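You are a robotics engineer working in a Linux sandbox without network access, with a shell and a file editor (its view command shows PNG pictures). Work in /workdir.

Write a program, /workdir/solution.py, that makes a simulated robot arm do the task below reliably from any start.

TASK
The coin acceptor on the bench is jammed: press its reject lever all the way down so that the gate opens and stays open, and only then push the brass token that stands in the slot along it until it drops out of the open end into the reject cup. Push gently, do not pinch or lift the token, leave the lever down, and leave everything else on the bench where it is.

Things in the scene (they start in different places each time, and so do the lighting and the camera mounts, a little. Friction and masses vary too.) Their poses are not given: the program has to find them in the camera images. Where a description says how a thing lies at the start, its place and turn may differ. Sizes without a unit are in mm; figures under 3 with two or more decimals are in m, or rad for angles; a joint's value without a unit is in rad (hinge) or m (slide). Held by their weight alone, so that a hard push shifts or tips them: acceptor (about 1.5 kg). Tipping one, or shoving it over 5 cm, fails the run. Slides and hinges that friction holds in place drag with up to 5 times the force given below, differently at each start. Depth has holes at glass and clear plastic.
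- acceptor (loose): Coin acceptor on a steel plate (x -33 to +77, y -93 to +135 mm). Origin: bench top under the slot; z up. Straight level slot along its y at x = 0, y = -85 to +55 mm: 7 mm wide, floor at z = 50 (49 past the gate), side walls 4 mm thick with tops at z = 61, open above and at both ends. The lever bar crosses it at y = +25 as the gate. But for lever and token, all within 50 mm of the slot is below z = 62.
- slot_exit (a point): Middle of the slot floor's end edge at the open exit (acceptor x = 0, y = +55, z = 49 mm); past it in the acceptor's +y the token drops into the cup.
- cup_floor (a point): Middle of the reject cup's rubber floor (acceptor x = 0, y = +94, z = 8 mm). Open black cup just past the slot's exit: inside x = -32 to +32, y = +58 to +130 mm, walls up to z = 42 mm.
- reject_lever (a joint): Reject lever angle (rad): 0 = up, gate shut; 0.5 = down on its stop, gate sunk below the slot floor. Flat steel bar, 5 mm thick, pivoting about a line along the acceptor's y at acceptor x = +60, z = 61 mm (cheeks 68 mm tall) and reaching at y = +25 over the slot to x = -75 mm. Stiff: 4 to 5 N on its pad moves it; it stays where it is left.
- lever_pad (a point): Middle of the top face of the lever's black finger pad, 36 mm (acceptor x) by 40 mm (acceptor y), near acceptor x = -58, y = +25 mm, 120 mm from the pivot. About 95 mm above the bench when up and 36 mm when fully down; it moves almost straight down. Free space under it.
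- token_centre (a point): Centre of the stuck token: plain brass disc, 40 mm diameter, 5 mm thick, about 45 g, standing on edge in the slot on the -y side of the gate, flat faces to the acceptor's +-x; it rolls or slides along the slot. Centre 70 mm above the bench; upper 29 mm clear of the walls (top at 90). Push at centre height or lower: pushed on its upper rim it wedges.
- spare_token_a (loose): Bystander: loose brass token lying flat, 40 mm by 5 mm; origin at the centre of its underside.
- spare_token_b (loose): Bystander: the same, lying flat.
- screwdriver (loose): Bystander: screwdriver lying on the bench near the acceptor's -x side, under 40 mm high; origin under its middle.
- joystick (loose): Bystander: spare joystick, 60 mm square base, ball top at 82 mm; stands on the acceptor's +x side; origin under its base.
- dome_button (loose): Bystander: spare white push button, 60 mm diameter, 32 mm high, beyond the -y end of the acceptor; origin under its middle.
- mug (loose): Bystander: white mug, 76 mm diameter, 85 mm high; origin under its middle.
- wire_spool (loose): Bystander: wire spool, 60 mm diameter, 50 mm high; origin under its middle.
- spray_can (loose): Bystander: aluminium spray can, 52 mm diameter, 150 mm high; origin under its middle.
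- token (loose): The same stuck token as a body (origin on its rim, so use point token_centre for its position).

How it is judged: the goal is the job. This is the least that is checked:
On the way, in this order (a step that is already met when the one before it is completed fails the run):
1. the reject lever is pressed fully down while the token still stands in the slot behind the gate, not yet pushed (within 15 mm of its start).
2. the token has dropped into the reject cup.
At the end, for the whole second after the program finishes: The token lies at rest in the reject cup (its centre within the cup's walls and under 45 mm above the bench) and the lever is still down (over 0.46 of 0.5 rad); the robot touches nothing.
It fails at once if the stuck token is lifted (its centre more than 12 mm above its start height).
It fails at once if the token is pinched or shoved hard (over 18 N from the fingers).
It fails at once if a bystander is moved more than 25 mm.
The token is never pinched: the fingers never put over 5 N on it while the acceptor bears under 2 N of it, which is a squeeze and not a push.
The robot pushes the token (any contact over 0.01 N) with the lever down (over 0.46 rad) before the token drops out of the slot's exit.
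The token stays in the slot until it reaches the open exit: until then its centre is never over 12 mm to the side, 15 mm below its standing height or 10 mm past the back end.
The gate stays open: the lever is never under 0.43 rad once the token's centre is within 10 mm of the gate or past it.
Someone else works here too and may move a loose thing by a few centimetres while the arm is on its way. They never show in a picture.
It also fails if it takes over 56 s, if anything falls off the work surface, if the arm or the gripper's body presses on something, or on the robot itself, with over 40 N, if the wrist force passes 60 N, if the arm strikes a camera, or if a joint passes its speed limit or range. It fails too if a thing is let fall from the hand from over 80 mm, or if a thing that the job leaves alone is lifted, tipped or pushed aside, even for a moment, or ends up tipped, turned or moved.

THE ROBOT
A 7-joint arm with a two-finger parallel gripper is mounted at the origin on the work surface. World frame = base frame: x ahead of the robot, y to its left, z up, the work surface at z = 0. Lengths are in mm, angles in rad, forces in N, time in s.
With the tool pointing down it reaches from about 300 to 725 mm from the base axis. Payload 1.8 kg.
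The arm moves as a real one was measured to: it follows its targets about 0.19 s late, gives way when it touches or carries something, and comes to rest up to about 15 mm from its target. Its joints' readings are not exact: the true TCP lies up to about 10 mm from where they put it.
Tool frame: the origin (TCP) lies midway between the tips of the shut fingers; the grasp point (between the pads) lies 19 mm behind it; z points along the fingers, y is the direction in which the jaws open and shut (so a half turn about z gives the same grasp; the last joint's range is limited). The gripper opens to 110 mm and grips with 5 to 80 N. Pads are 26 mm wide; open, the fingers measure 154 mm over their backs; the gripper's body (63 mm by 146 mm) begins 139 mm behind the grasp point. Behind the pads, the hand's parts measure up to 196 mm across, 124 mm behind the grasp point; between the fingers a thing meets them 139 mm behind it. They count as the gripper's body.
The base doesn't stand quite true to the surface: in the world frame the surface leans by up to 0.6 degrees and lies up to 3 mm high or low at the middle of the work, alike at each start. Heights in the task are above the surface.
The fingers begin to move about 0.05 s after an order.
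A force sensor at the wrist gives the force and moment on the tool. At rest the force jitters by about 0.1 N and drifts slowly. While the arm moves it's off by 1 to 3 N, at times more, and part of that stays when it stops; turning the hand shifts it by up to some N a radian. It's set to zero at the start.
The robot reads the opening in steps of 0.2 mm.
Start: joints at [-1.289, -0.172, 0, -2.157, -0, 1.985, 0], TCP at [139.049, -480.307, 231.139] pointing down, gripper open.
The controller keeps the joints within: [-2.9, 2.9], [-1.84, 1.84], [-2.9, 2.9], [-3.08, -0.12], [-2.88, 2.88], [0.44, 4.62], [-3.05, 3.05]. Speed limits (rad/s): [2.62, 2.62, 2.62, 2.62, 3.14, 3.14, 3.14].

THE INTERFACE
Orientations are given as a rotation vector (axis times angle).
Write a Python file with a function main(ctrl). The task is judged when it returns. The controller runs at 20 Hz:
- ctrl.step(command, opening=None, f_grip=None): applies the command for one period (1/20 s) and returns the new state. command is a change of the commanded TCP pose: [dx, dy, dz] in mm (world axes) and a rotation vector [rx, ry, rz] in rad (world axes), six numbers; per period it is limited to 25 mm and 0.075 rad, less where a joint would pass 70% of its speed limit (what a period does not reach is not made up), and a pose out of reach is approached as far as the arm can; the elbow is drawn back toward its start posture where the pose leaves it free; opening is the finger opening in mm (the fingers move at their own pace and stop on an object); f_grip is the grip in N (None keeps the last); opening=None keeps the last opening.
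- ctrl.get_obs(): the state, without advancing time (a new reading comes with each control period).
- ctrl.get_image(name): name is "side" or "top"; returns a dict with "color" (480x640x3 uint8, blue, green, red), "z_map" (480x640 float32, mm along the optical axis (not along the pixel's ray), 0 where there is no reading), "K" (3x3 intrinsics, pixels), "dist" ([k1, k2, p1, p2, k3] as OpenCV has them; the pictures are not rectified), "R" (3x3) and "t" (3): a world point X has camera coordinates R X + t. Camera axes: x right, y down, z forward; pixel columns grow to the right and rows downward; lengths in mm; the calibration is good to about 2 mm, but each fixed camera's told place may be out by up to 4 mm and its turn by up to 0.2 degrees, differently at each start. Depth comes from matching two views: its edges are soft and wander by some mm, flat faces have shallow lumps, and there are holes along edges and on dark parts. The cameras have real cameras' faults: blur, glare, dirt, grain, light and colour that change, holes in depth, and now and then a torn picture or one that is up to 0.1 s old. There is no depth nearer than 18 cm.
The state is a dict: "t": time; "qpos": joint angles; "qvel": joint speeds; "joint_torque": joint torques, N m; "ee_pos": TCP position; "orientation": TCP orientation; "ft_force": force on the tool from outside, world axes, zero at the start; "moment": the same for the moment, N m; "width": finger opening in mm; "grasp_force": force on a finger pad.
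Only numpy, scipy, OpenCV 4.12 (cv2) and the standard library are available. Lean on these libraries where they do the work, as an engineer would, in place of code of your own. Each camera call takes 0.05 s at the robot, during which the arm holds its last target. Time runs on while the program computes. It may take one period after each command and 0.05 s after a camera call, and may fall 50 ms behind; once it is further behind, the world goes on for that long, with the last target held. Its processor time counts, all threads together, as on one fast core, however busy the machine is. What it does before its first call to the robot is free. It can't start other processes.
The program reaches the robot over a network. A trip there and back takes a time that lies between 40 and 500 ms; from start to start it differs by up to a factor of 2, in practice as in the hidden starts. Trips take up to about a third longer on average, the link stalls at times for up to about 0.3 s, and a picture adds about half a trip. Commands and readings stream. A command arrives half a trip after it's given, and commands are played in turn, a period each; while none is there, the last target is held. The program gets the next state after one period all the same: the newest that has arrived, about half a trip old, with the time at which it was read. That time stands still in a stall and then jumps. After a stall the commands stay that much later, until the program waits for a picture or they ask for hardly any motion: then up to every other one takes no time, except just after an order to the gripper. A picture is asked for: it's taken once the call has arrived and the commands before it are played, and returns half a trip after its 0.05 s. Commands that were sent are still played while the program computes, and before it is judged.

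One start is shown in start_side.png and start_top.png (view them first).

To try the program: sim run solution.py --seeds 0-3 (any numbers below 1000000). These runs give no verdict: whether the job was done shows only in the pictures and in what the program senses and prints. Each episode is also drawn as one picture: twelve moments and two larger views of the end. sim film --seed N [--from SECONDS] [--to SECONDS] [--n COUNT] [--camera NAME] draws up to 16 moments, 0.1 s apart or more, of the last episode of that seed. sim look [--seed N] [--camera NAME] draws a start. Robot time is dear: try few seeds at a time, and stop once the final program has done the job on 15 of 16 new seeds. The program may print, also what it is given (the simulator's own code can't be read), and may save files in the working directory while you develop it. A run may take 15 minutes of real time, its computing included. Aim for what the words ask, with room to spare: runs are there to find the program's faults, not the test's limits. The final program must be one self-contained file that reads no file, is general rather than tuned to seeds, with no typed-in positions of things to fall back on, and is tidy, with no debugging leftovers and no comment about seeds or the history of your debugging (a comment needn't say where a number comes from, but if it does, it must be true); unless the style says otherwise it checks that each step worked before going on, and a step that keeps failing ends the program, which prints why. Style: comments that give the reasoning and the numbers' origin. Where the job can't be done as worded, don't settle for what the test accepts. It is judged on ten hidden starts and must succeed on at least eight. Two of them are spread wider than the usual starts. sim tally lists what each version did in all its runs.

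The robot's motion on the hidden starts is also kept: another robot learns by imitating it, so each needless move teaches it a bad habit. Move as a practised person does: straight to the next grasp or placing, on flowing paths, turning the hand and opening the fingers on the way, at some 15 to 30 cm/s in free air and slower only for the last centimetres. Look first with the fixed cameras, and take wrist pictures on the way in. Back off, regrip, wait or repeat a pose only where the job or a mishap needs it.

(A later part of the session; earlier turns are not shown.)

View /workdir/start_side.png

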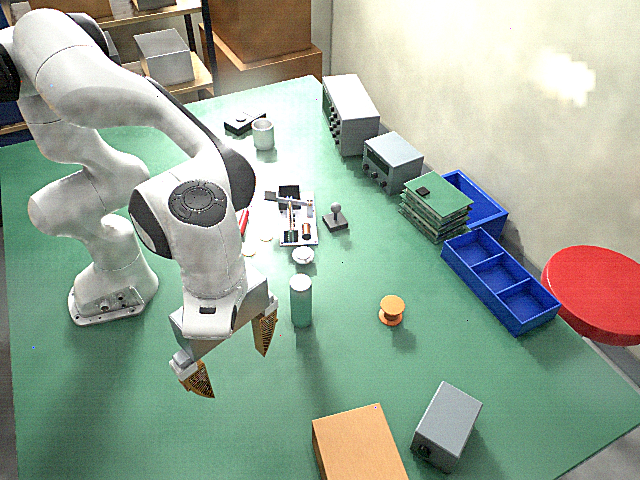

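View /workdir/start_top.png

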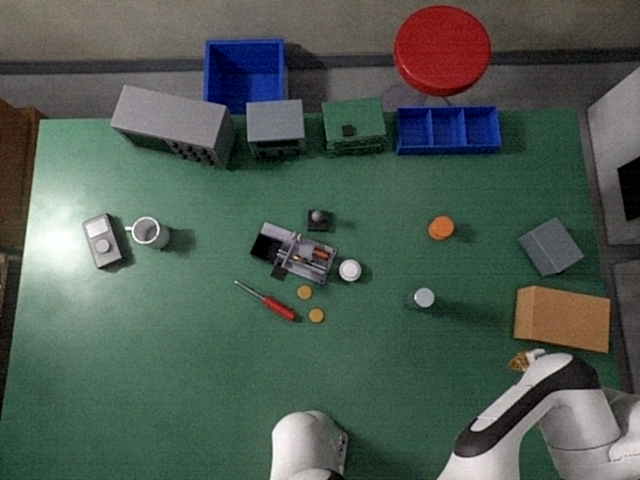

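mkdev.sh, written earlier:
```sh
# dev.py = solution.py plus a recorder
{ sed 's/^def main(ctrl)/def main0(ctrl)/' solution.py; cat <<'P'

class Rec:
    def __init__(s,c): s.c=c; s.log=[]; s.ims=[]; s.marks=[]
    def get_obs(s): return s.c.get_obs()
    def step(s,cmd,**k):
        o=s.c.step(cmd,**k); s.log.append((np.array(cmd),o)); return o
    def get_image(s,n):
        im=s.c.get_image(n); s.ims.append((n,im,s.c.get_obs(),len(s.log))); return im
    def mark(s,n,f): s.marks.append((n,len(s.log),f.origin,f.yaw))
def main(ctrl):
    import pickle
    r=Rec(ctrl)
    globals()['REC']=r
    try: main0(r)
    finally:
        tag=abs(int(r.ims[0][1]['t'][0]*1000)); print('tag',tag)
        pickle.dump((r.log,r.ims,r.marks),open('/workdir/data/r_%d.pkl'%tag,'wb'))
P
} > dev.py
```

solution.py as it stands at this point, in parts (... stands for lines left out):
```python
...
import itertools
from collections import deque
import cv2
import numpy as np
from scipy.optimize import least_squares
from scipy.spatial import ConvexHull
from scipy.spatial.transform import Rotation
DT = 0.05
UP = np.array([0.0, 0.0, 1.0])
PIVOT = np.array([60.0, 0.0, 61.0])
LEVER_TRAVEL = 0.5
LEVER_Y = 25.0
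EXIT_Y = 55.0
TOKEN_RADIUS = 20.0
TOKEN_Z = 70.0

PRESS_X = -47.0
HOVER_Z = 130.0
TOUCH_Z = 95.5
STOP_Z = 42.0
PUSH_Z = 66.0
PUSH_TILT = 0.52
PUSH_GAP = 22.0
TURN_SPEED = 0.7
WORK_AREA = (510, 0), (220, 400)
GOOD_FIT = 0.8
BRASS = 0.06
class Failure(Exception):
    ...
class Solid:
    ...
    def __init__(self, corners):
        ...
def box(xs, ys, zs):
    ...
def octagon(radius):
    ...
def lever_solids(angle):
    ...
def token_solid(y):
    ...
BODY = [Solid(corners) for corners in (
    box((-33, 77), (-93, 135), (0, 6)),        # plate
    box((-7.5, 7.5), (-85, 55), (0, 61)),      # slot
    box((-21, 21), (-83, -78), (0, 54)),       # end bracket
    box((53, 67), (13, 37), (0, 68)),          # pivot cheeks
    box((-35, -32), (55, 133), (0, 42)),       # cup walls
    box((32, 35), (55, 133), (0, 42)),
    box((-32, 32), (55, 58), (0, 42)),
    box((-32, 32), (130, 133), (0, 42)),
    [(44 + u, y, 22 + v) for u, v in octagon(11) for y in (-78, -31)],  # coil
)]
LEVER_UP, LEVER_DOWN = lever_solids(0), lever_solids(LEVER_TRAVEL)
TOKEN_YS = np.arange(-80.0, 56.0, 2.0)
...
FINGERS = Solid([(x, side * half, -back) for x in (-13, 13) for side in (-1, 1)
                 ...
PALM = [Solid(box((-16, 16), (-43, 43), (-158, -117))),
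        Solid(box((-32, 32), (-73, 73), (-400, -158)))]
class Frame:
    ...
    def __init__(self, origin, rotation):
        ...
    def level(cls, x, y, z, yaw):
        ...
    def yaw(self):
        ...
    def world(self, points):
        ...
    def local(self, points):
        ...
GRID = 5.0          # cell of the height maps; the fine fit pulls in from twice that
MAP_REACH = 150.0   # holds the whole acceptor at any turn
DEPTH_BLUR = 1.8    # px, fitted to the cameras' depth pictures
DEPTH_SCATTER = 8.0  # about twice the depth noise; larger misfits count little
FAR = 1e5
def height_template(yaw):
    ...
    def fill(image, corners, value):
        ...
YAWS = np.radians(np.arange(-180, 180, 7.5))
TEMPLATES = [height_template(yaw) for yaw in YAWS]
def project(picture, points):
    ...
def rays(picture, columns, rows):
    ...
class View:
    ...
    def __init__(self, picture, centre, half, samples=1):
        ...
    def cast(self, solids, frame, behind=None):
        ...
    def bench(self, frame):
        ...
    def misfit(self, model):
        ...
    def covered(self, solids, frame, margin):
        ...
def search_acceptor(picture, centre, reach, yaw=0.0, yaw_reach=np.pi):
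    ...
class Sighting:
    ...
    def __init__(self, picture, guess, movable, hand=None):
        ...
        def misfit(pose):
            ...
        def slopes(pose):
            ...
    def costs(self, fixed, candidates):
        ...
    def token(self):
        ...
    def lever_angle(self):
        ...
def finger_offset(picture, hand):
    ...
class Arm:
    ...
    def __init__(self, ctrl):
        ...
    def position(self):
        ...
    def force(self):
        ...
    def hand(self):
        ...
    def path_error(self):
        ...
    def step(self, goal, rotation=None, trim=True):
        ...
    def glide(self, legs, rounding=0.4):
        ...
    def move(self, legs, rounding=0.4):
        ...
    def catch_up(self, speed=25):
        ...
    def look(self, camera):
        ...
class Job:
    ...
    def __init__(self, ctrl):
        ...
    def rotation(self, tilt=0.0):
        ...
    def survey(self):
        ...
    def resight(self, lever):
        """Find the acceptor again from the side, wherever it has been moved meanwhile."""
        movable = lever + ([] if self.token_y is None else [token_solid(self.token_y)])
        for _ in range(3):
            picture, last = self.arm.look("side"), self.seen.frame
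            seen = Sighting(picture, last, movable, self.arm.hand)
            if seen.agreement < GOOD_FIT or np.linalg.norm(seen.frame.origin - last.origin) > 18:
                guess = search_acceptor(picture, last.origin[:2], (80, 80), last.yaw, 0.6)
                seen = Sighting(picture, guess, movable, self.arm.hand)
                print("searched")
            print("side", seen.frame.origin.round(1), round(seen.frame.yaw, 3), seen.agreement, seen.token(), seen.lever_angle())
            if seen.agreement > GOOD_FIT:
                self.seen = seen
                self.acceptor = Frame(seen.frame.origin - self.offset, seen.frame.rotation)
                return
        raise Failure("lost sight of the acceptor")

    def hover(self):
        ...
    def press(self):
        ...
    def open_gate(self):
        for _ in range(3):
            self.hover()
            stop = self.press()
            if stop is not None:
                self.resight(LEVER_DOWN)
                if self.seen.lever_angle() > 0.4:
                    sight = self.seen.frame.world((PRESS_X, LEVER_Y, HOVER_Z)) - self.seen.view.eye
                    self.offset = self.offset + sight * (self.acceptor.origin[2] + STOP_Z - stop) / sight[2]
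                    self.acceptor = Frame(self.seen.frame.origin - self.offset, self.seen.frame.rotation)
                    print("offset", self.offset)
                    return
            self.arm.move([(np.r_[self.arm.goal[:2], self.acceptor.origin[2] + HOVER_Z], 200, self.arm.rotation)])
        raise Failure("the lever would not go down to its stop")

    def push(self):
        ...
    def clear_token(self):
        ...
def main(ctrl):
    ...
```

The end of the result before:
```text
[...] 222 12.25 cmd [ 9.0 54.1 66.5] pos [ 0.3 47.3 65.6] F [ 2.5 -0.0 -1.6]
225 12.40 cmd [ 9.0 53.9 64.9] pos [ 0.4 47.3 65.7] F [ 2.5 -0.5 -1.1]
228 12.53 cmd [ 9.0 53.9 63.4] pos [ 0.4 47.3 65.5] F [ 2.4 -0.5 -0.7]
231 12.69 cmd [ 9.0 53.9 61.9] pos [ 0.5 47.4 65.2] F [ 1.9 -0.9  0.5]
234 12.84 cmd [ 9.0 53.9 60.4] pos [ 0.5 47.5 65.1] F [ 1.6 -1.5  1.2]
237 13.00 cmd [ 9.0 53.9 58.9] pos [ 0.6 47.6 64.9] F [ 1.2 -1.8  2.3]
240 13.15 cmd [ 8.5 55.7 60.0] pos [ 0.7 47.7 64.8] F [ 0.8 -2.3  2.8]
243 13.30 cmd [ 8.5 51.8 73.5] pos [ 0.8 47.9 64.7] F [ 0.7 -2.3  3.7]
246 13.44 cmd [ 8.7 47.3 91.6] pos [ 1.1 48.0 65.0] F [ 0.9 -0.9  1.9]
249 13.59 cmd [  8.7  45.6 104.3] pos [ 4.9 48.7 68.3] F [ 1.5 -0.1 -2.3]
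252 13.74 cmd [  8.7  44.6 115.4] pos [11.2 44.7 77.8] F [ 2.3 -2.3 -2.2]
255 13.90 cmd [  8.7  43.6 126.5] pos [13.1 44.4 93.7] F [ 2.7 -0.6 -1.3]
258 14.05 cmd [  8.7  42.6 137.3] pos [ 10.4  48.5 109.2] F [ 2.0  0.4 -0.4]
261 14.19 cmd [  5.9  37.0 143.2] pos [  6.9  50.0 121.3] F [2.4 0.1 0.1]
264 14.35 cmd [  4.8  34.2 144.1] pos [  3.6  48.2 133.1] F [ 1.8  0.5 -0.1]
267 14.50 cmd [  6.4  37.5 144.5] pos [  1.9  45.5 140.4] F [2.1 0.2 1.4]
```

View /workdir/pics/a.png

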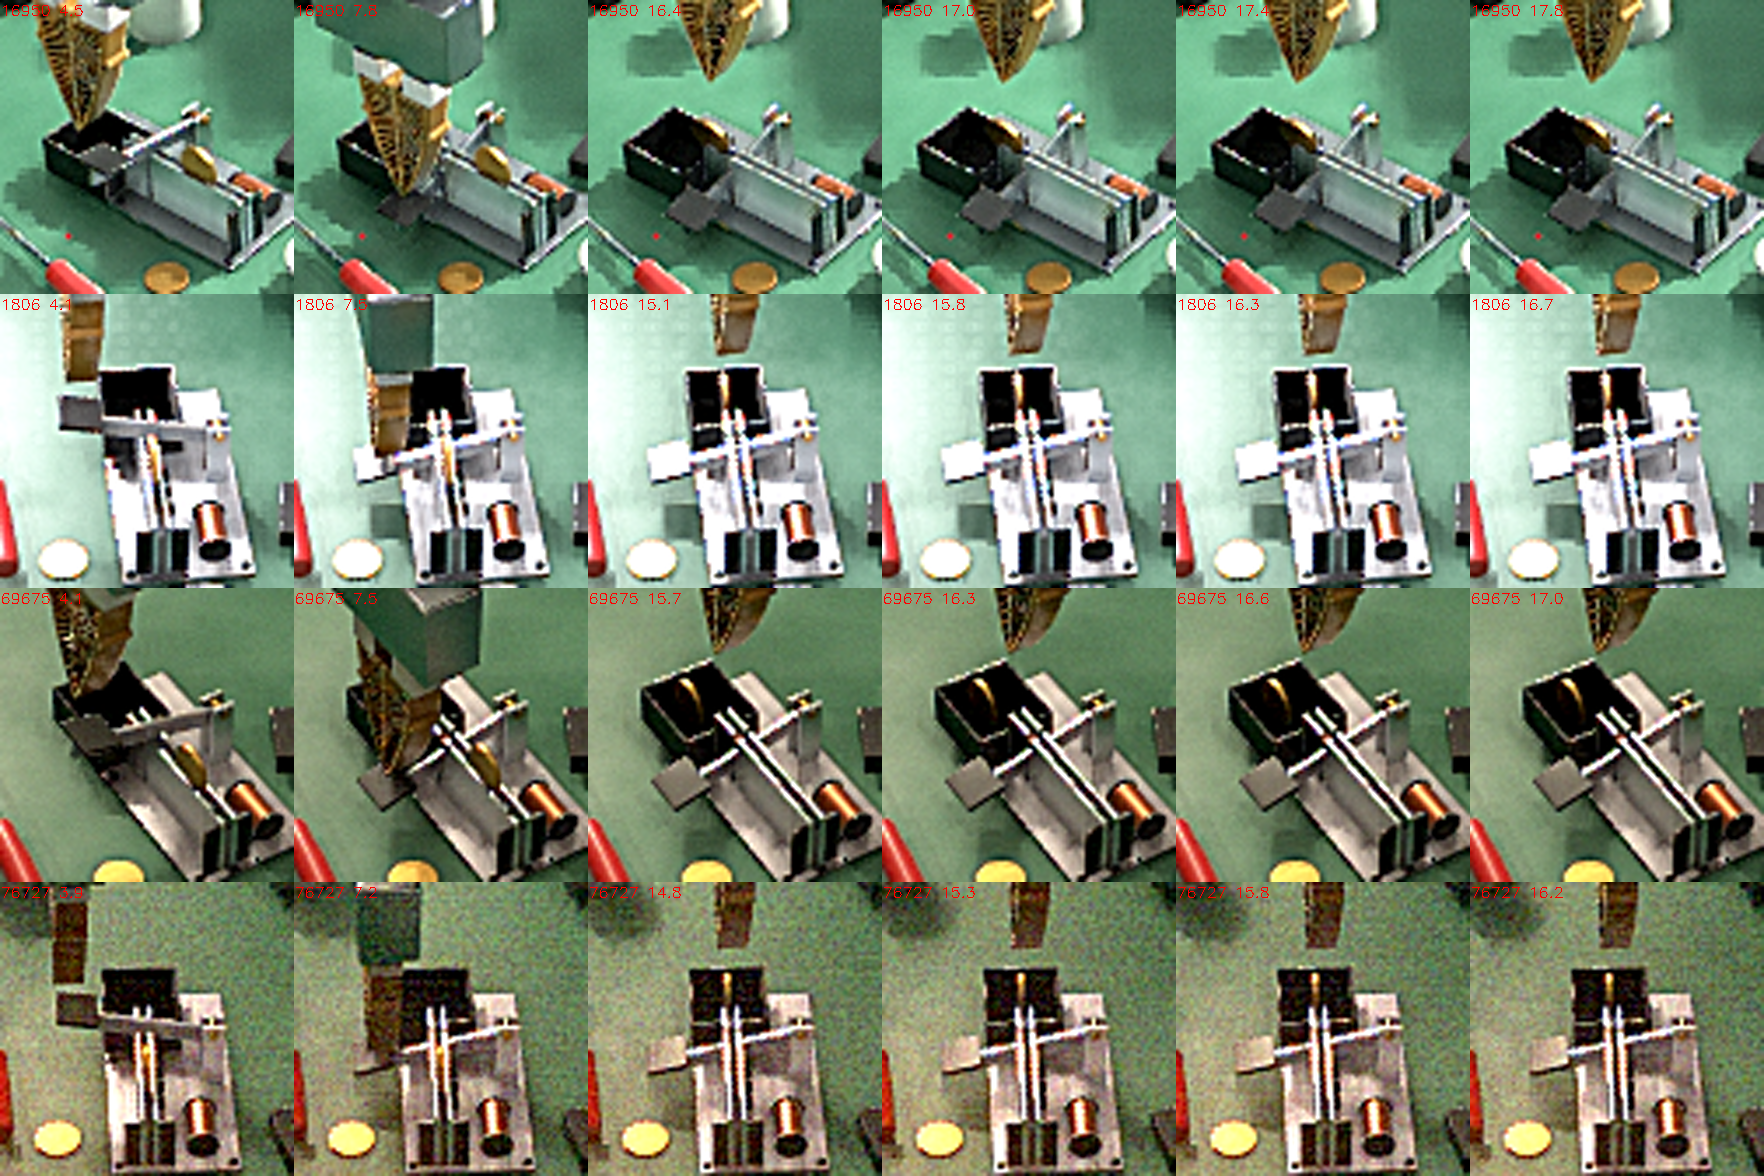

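```bash
cd /workdir; cat > o.py <<'E'
import pickle,glob,sys,numpy as np,cv2
from solution import *
rows=[]
for f in sorted(glob.glob('data/r_*.pkl'))[:4]:
    log,ims,marks=pickle.load(open(f,'rb')); A=Frame.level(*marks[0][2],marks[0][3]); T=[]
    for (n,im,o,k),lev in zip(ims[1:3],(LEVER_UP,LEVER_DOWN)):
        hand=Frame(o['ee_pos'],Rotation.from_rotvec(o['orientation']))
        if lev is LEVER_UP: off=finger_offset(im,hand)
        S=Sighting(im,A,lev,hand); V=View(im,A.world((-15,25,70)),36); s=7
        a=cv2.resize(V.colour.astype(np.uint8),None,fx=s,fy=s,interpolation=cv2.INTER_CUBIC); T.append(a.copy())
        def dr(P,c): cv2.polylines(a,[cv2.convexHull(((project(im,P)-V.corner+.5)*s).astype(np.int32))],True,c)
        top=lambda so:so.corners[np.argsort(so.corners[:,2])[-4:]]
        dr(S.frame.world(lev[1].corners[1::2]),(255,0,255)); dr(S.frame.world(top(BODY[1])),(0,0,255)); dr(S.frame.world(box((-35,35),(55,133),(42,))),(0,255,255)); dr(hand.world(FINGERS.corners)+off,(255,255,0))
        T.append(a)
    rows.append(np.hstack(T))
cv2.imwrite('pics/a.png',np.vstack(rows))
E
python3 o.py
```

View /workdir/pics/a.png

```text
contrast 0.26
contrast 0.183
contrast 0.139
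contrast 0.101
```

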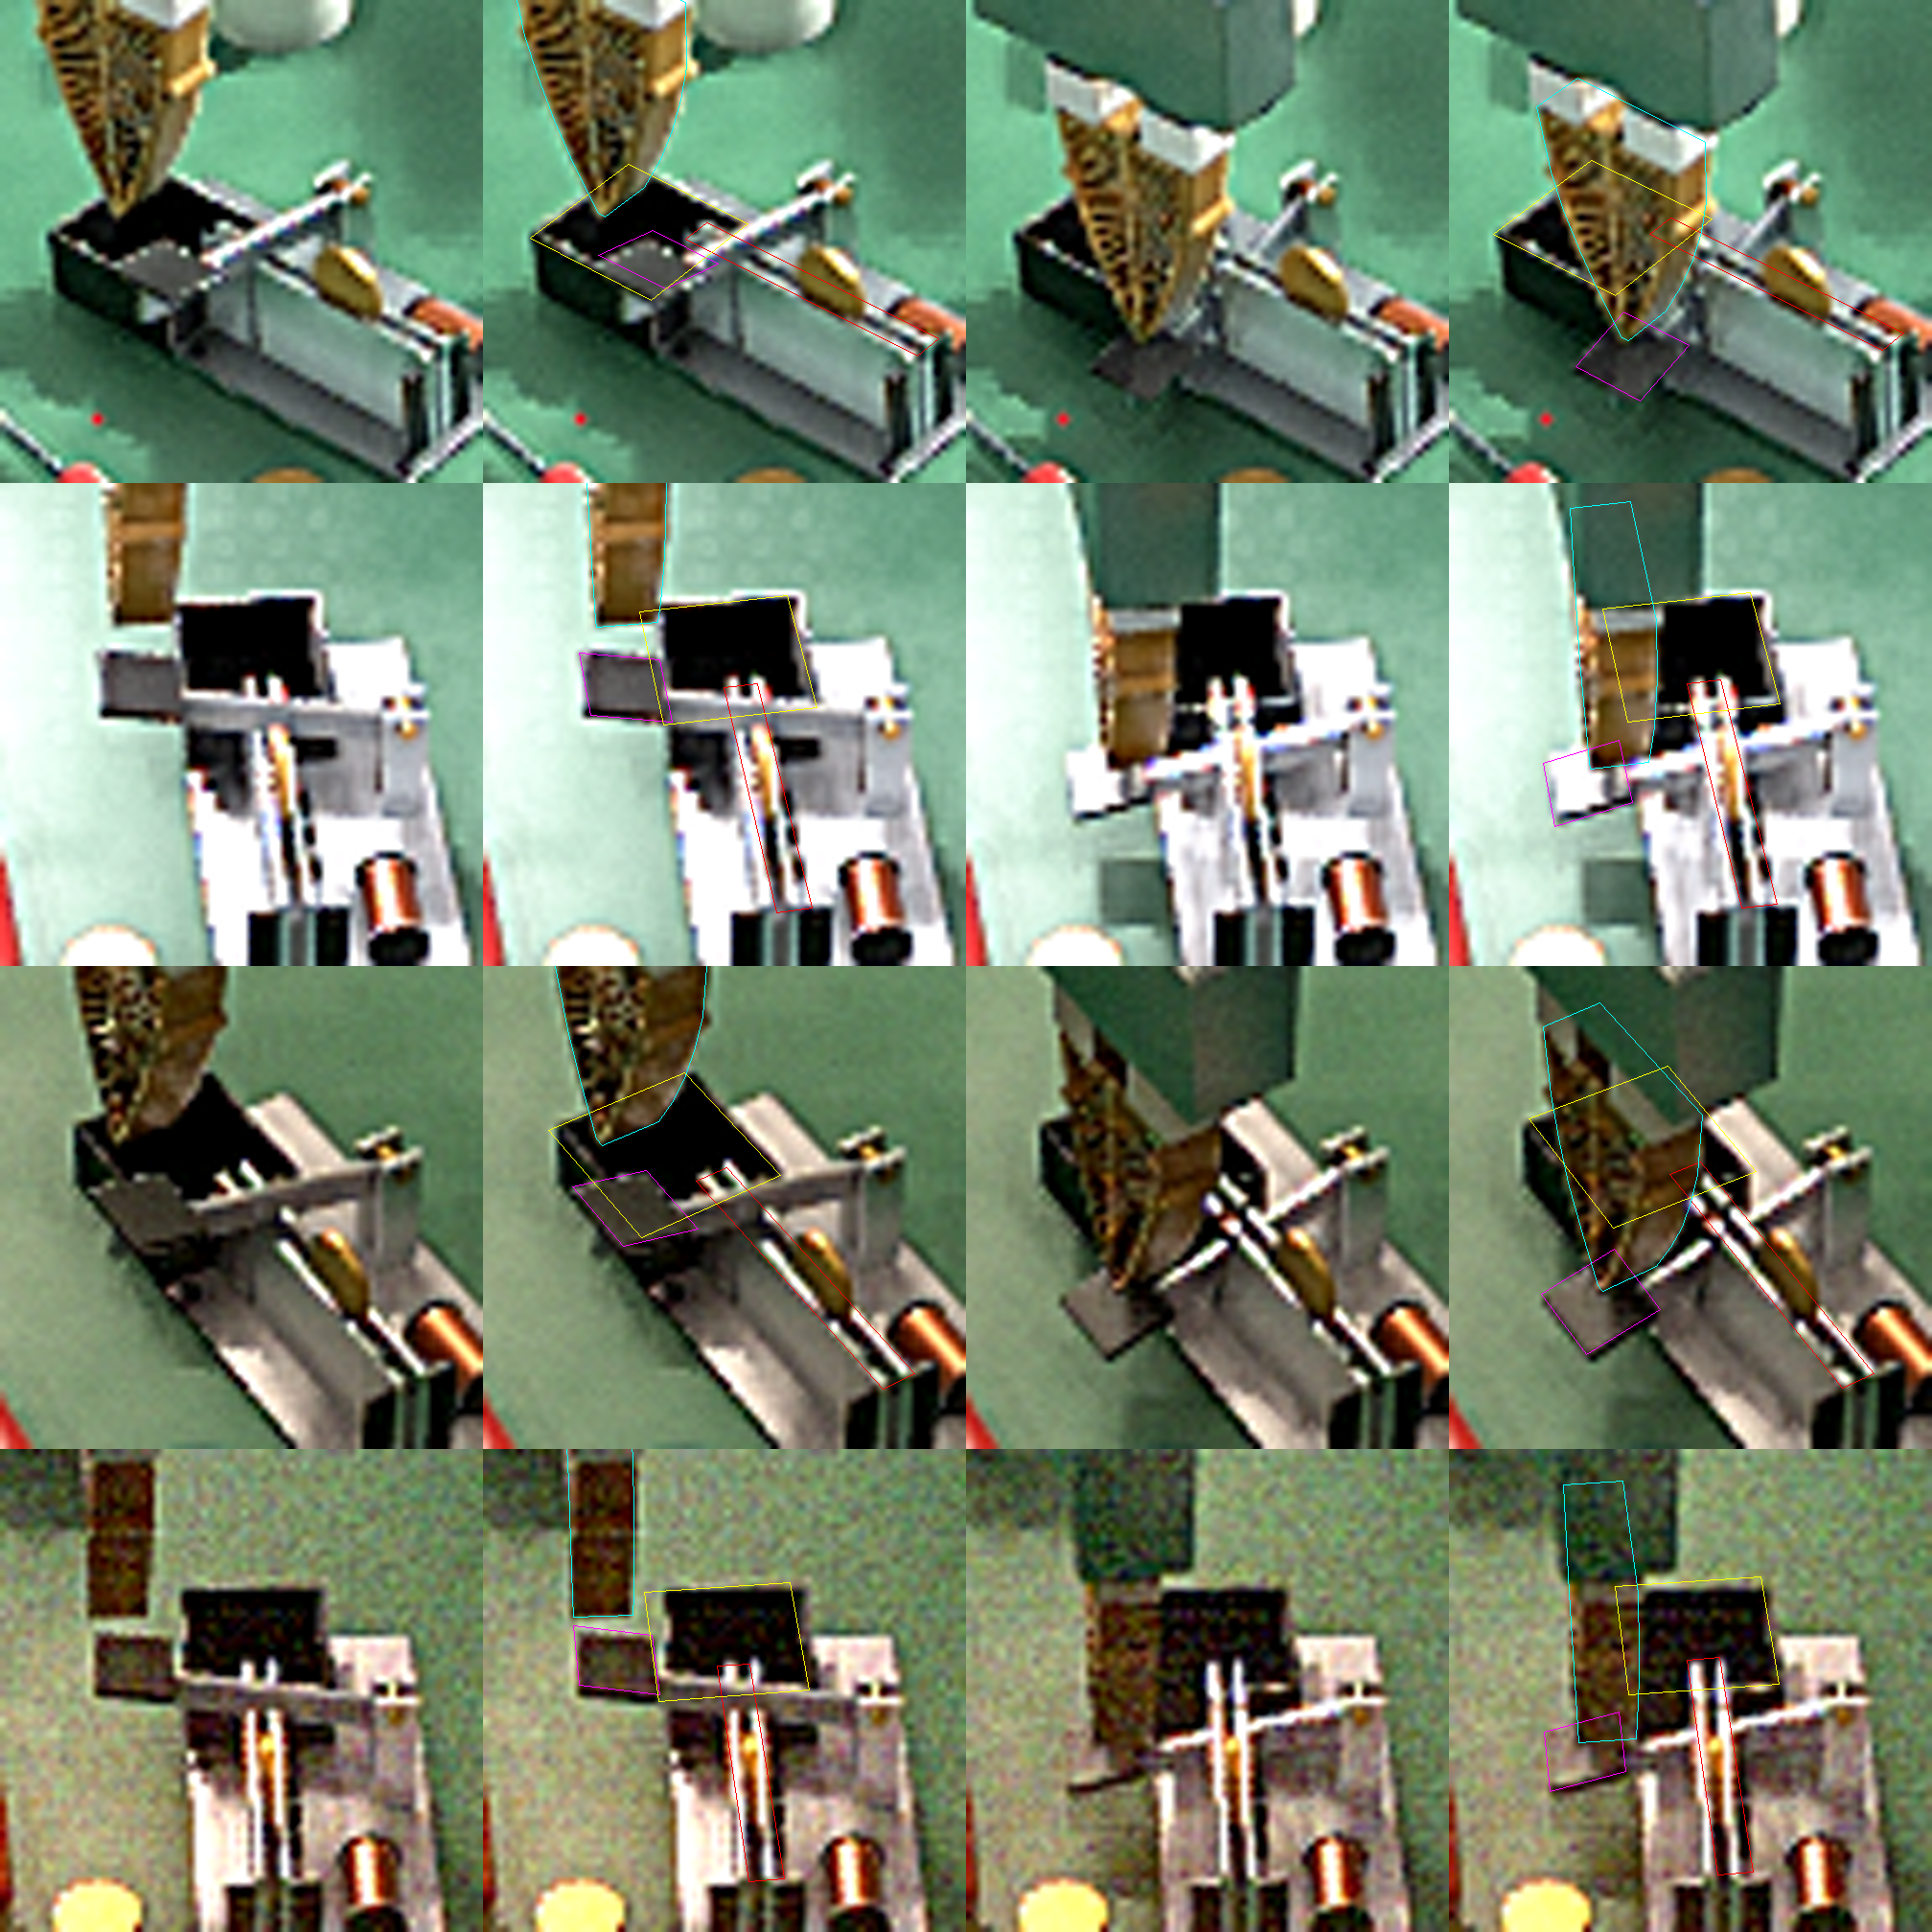

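```bash
cd /workdir; python3 - <<'E'
s=open('solution.py').read()
s=s.replace("STOP_Z = 42.0","STOP_Z = 40.0").replace("PUSH_Z = 66.0","PUSH_Z = 67.0")
open('solution.py','w').write(s)
m=open('mkdev.sh').read()
a=m.index("        for _ in range(6): arm.step"); b=m.index("PROBE=True")
m=m[:a]+"""        R=job.rotation(PUSH_TILT)
        def touch(p,d,name):
            q=A.local(arm.goal)
            arm.move([(A.world((q[0],q[1],75)),80,R),(A.world((p[0],p[1],75)),80,R),(A.world(p),60,R)])
            for _ in range(10): arm.step(arm.goal)
            f=arm.force; dw=A.axes@np.array(d,float)
            for _ in range(70):
                arm.step(arm.goal+dw*.6)
                if -(arm.force-f)@dw>1.8: break
            print(name,A.local(arm.position).round(1),((arm.force-f)@A.axes).round(1),(arm.hand.rotation*R.inv()).as_rotvec().round(3)@A.axes)
            arm.move([(A.world(p),100,R)],.15)
        touch((-30,-15,57),(1,0,0),'left57')
        touch((28,-15,57),(-1,0,0),'right57')
        touch((-30,-15,46),(1,0,0),'left46')
        touch((0,-15,70),(0,0,-1),'top')
"""+m[b:]
m=m.replace("for _ in range(3):\n            for","for _ in range(0):\n            for")
open('mkdev.sh','w').write(m)
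E
mkdir -p old2; mv data/r_* old2; sh mkdev.sh; sim run dev.py --seeds 1,3,4
```

```text
seed 1: ran (30.72 s, 0.93 s of it while the program computed)
  peaks (forces smoothed over 0.04 s; joint_speed as a share of its limit): {'wrist_N': 27.04, 'joint_speed': 0.31}
  printed:
    top [511.1 177.3  -2.8] 0.417 0.9636316064887493 -34.0 0.21417443
    side [516.3 171.2  -7. ] 0.417 0.9426264343391415 (np.float64(-30.0), np.float32(0.39694178)) 0.0
    contrast 0.26
    offset [-5.26962682 -1.68478502 -4.01491693]
    touch 92.9226940965463 stop 43.76188129463864 drag 10.534645521284316 [-6.10728497 -1.60210676 20.36518822]
    side [517.3 172.3  -5.4] 0.434 0.9766285430134262 (np.float64(52.0), np.float32(0.24465497)) 0.49999999999999994
    offset [-4.36208745  0.92242941 -6.19564694]
    left57 [-27.5 -15.4  57.4] [-2.5 -0.1  0.4] [ 0.00420779  0.00907163 -0.009     ]
    right57 [ 14.  -15.5  57.7] [ 1.9  0.4 -1. ] [ 0.01564574  0.00045923 -0.007     ]
    left46 [-26.9 -15.1  46.9] [-3.  -0.  -0.7] [-0.00116958  0.0093612   0.        ]
    top [ -2.  -13.6  62.8] [-1.4 -0.1  2.1] [ 0.00249752 -0.00887482  0.003     ]
    side [517.8 172.8  -5.1] 0.432 0.9459770114942528 (np.float64(-78.0), np.float32(0.11221565)) 0.49999999999999994
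    tag 16950
seed 3: ran (30.87 s, 1.08 s of it while the program computed)
  peaks (forces smoothed over 0.04 s; joint_speed as a share of its limit): {'wrist_N': 27.47, 'joint_speed': 0.29}
  printed:
    top [513.  -74.6   3.4] 0.075 0.9622641509433962 -30.0 0.23567215
    side [512.2 -73.1  -5.7] 0.091 0.9495645863570392 (np.float64(-30.0), np.float32(0.36891788)) 0.0
    contrast 0.139
    offset [-3.02214497 -0.39230011 -1.84214234]
    touch 97.32035123934249 stop 45.48710806617272 drag 9.478165996370365 [-5.24255345  1.94679589 19.6204244 ]
    side [514.  -71.1  -6.5] 0.049 0.960078277886497 (np.float64(-32.0), np.float32(0.2655702)) 0.49999999999999994
    offset [-0.21740054  5.62428036 -8.12775702]
    left57 [-22.2 -15.4  56.8] [-1.9 -0.3  0.7] [ 0.01013529  0.00250515 -0.01      ]
    right57 [ 20.4 -15.9  51.7] [2.5 0.4 0.2] [ 0.01712684  0.0021613  -0.006     ]
    left46 [-22.9 -15.9  46. ] [-2.  -0.2  0.2] [ 0.00314375  0.00284901 -0.001     ]
    top [ -1.6 -13.9  62.6] [-1.   0.2  2.2] [ 0.00450274 -0.01023354  0.004     ]
    side [513.8 -71.2  -6.3] 0.064 0.9471169162153552 (np.float64(-18.0), np.float32(0.030106984)) 0.49999999999999994
    tag 69675
seed 4: ran (30.42 s, 0.8 s of it while the program computed)
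  peaks (forces smoothed over 0.04 s; joint_speed as a share of its limit): {'wrist_N': 26.39, 'joint_speed': 0.44}
  printed:
    top [534.6  37.5  -5.9] -0.367 0.976788640087384 -32.0 0.18057947
    side [533.2  35.5   0. ] -0.327 0.8843954248366013 (np.float64(-26.0), np.float32(0.20955266)) 0.049999999999999996
    contrast 0.107
    offset [-8.67276379  3.23505774 -0.67333397]
    touch 90.6283151126559 stop 40.75568175732096 drag 9.644396627885177 [-6.22740269  0.64386894 19.79152323]
    side [5.348e+02 3.950e+01 4.000e-01] -0.358 0.9490639965171963 (np.float64(-32.0), np.float32(0.2581024)) 0.49999999999999994
    offset [-8.52630297  3.60982891 -1.01123603]
    left57 [-23.  -14.5  58.5] [-1.9 -0.4  0.9] [-0.01392082  0.00867241  0.002     ]
    right57 [ 17.1 -15.2  56. ] [ 1.8  0.8 -1.4] [ 0.00586256  0.01286975 -0.006     ]
    left46 [-26.7 -15.4  45.6] [-2.9 -0.6  1.1] [-0.01192616  0.01475692  0.005     ]
    top [ -1.3 -15.   63.1] [-0.7 -0.2  2.4] [ 0.00386092 -0.00175877 -0.003     ]
    side [535.5  40.1   0.8] -0.36 0.9360635185959048 (np.float64(54.0), np.float32(0.14833519)) 0.49999999999999994
    tag 76727
seed 1 drawn, picture: /workdir/pics/film_18_1.png
seed 3 drawn, picture: /workdir/pics/film_18_3.png
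seed 4 drawn, picture: /workdir/pics/film_18_4.png
3 run
```

```bash
cd /workdir; cat > id.py <<'E'
import pickle,glob,numpy as np
from scipy.spatial.transform import Rotation as Ro
np.set_printoptions(suppress=True,precision=4,linewidth=200)
DH=[(0,333,0),(0,0,-1),(0,316,1),(82.5,0,1),(-82.5,384,-1),(0,0,1),(88,0,1)]
def frames(q):
    R=np.eye(3); p=np.zeros(3); out=[]
    for (a,d,al),t in zip(DH,q):
        p=p+R[:,0]*a; R=R@Ro.from_euler('XZ',[al*np.pi/2,t]).as_matrix(); p=p+R[:,2]*d; out.append((p,R[:,2]))
    return out,R
def jac(q,tcp):
    f,_=frames(q); return np.array([np.r_[np.cross(z,tcp-p),z] for p,z in f]).T
X=[];Y=[];info=[]
for f in sorted(glob.glob('data/r_*.pkl')+glob.glob('old*/r_*.pkl')):
    log,ims,marks=pickle.load(open(f,'rb')); o0=ims[0][2]
    fr,R=frames(o0['qpos']); L=R.T@(o0['ee_pos']-fr[-1][0])
    cp=o0['ee_pos']+np.cumsum([c[:3] for c,o in log],0); Rs=[Ro.from_rotvec(o0['orientation'])]
    for c,o in log: Rs.append(Ro.from_rotvec(c[3:])*Rs[-1])
    Rs=Rs[1:]; n=len(log); qv=np.array([o['qvel'] for c,o in log]); 
    s=np.zeros(7); D=2
    m={k:i for k,i,_,_ in marks}
    qs=np.array([o['qpos'] for c,o in log])
    for i in range(D+1,n):
        o=log[i][1]; s=np.clip(s+(qs[i]-qs[i-1])/0.001,-1,1)
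        if i<m.get('hop',m.get('unload'))+20 and i>m['press']+10: continue
        if abs(o['ft_force'][2])>2.5 or i<10: continue
        J=jac(o['qpos'],o['ee_pos']); e=np.r_[cp[i-D]-o['ee_pos'],(Rs[i-D]*Ro.from_rotvec(o['orientation']).inv()).as_rotvec()]
        W=np.array([1,1,1,300,300,300.]); slow=abs(qv[i]).max()<.25
        A=np.hstack([J*s,J*qv[i]])*W[:,None]
        w=1 if slow else .2
        X.append(A*w); Y.append(e*W*w); info.append((f,i,slow))
print(L)
X=np.array(X);Y=np.array(Y); sl=np.array([i[2] for i in info])
c=np.linalg.lstsq(X.reshape(-1,14),Y.ravel(),rcond=None)[0]; print('delta',c[:7]); print('tau',c[7:])
print('raw',Y[sl].std(0),'after lag',(Y-X[...,7:]@c[7:])[sl].std(0),'res',(Y-X@c)[sl].std(0))
for f in sorted(set(i[0] for i in info)):
    k=np.array([i[0]==f for i in info]); c=np.linalg.lstsq(X[k].reshape(-1,14),Y[k].ravel(),rcond=None)[0]; print(f,c,(Y-X@c)[k&sl].std(0)[:3])
E
python3 id.py
cat > c.py <<'E'
import pickle,glob,sys,time,numpy as np,cv2
from solution import *
np.set_printoptions(suppress=True,precision=2,linewidth=200)
walls=[Solid(box((-7.5,-3.5),(-85,55),(0,61))),Solid(box((3.5,7.5),(-85,55),(0,61))),Solid(box((-3.5,3.5),(-85,55),(0,50)))]
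def labels(V,solids,fr):
    depth=V.bench(fr); lab=np.zeros(depth.shape,int); k=1
    for so in solids:
        d=V.cast([so],fr); m=d<depth; depth=np.where(m,d,depth)
        P=fr.local(V.eye+V.rays[m]*d[m][:,None]); lab[m]=k+(P@so.planes[:,:3].T+so.planes[:,3]).argmax(1); k+=len(so.planes)
    return lab
def refine(im,fr,mov,hand):
    S=3; V=View(im,fr.world((0,20,40)),58,S); solids=[b for i,b in enumerate(BODY) if i!=1]+walls+mov
    m=V.covered(solids,fr,2)
    if hand: m&=~V.covered([FINGERS]+PALM,hand,4)
    m=np.kron(m,np.ones((S,S)))>0; m[:10]=m[-10:]=0; m[:,:10]=m[:,-10:]=0
    img=np.sqrt(cv2.resize(V.colour,None,fx=S,fy=S,interpolation=cv2.INTER_LINEAR)); vs,us=np.nonzero(m); best=[]
    for dy in np.arange(-.05,.051,.0125):
        f2=Frame.level(*fr.origin,fr.yaw+dy); lab=labels(V,solids,f2)[m]; n=np.bincount(lab)+1e-9
        for dv in range(-7,8):
            for du in range(-6,7):
                x=img[vs+dv,us+du]; cost=sum((x[:,c]**2).sum()-(np.bincount(lab,x[:,c])**2/n).sum() for c in range(3)); best.append((cost/len(lab),du/S,dv/S,dy))
    return np.array(min(best))
for f in sorted(glob.glob('data/r_*.pkl')+glob.glob('old2/r_*.pkl')):
    log,ims,marks=pickle.load(open(f,'rb')); A=Frame.level(*marks[0][2],marks[0][3]); s0=Sighting(ims[0][1],A,LEVER_UP); ty=s0.token()[0]
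    print(f,'top',round(s0.frame.yaw,3),refine(ims[0][1],s0.frame,LEVER_UP+[token_solid(ty)],None))
    for (n,im,o,k),lev in zip(ims[1:3],(LEVER_UP,LEVER_DOWN)):
        hand=Frame(o['ee_pos'],Rotation.from_rotvec(o['orientation'])); mov=lev+[token_solid(ty)]
        S=Sighting(im,A,mov,hand); r=refine(im,S.frame,mov,hand); print('   ',round(S.frame.yaw,3),r,'yaw',round(S.frame.yaw+r[3],3),project(im,S.frame.origin)[0]+r[1:3],project(im,S.frame.origin)[0])
E
time python3 c.py
```

```text
[  0.   -0.  348.3]
delta [0.0019 0.0009 0.0002 0.005  0.0125 0.0028 0.0089]
tau [0.2094 0.2595 0.2356 0.2387 0.2859 0.2789 0.288 ]
raw [10.2175  9.0911  7.0456  4.6041  3.3526  6.0339] after lag [7.2219 4.6525 5.0209 3.8454 3.7009 4.3973] res [6.0892 4.2079 5.2947 3.3532 3.5494 3.2614]
data/r_16950.pkl [ 0.001  -0.0004 -0.0001  0.0035  0.0079  0.0032  0.0086  0.1963  0.2682  0.2181  0.2291  0.3327  0.2714  0.3025] [5.4664 3.3511 4.9389]
data/r_69675.pkl [ 0.0016  0.001  -0.0007  0.0035  0.0071  0.0034  0.0076  0.1961  0.2791  0.2557  0.2587  0.3245  0.319   0.3148] [7.1059 3.8775 5.3635]
data/r_76727.pkl [ 0.0014 -0.003   0.0005  0.0029  0.0137  0.0008  0.0069  0.2355  0.2821  0.2146  0.2361  0.3015  0.3513  0.3166] [5.9629 3.401  5.5634]
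old/r_16950.pkl [ 0.0024  0.0094 -0.0012  0.007   0.0191  0.0018  0.012   0.1732  0.2165  0.2045  0.226   0.2012  0.2247  0.2121] [2.9911 2.7527 4.0813]
old/r_38506.pkl [ 0.0046  0.0023 -0.0008  0.0073  0.021   0.0005  0.01    0.2318  0.2624  0.2885  0.2779  0.2775  0.3448  0.286 ] [4.7185 6.7294 5.5013]
old2/r_16950.pkl [ 0.0034  0.0094  0.0003  0.0181  0.0163 -0.0028  0.0097  0.1682  0.2687  0.2243  0.2368  0.2166  0.2383  0.2434] [3.8976 3.2896 4.9885]
old2/r_1806.pkl [ 0.0031  0.0085 -0.      0.0086  0.022   0.0061  0.0076  0.2489  0.2329  0.3091  0.2574  0.2849  0.291   0.3171] [4.0915 5.2255 3.9672]
old2/r_69675.pkl [ 0.0036  0.0129 -0.0028  0.0123  0.0173  0.0065  0.0109  0.1638  0.2103  0.2678  0.2278  0.2333  0.2267  0.2389] [3.4156 3.9734 4.5225]
old2/r_76727.pkl [0.0031 0.0105 0.0004 0.0133 0.0222 0.0073 0.007  0.2042 0.1996 0.233  0.1928 0.2341 0.2469 0.2671] [2.4949 3.4725 4.3678]
data/r_16950.pkl top 0.415 [29.67  0.67  0.    0.02]
    0.424 [16.29  0.    0.67 -0.01] yaw 0.411 [282.53 199.96] [282.53 199.3 ]
    0.439 [13.71 -0.33  0.67 -0.04] yaw 0.402 [282.34 199.16] [282.68 198.49]
data/r_69675.pkl top 0.075 [22.66  2.    1.    0.02]
    0.092 [20.99  0.67 -0.33 -0.03] yaw 0.067 [317.34 246.89] [316.68 247.23]
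    0.051 [13.75  0.33  0.    0.01] yaw 0.064 [317.28 246.72] [316.94 246.72]
data/r_76727.pkl top -0.362 [19.94  0.    2.33 -0.04]
    -0.317 [24.88 -0.67  0.33 -0.04] yaw -0.355 [311.71 217.99] [312.38 217.66]
    -0.36 [20.14 -0.33  0.67 -0.01] yaw -0.373 [311.97 217.14] [312.31 216.47]
old2/r_16950.pkl top 0.415 [29.67  0.67  0.    0.02]
    0.424 [16.29  0.    0.67 -0.01] yaw 0.411 [282.53 199.96] [282.53 199.3 ]
    0.439 [13.71 -0.33  0.67 -0.04] yaw 0.402 [282.34 199.16] [282.68 198.49]
old2/r_1806.pkl top -0.352 [18.81  0.33  2.33  0.04]
    -0.313 [29.37 -0.67 -0.33 -0.04] yaw -0.35 [311.16 225.53] [311.83 225.87]
    -0.31 [27.66  0.    0.   -0.05] yaw -0.36 [311.55 225.25] [311.55 225.25]
old2/r_69675.pkl top 0.075 [22.66  2.    1.    0.02]
    0.092 [20.99  0.67 -0.33 -0.03] yaw 0.067 [317.34 246.89] [316.68 247.23]
    0.051 [13.75  0.33  0.    0.01] yaw 0.064 [317.28 246.72] [316.94 246.72]
old2/r_76727.pkl top -0.365 [19.98  0.    2.33 -0.04]
    -0.325 [24.48  0.    0.33 -0.04] yaw -0.363 [311.87 217.67] [311.87 217.33]
    -0.345 [19.3  -0.33  0.33 -0.03] yaw -0.37 [312.   217.05] [312.33 216.72]

real	0m40.005s
user	1m0.643s
sys	0m0.260s
```

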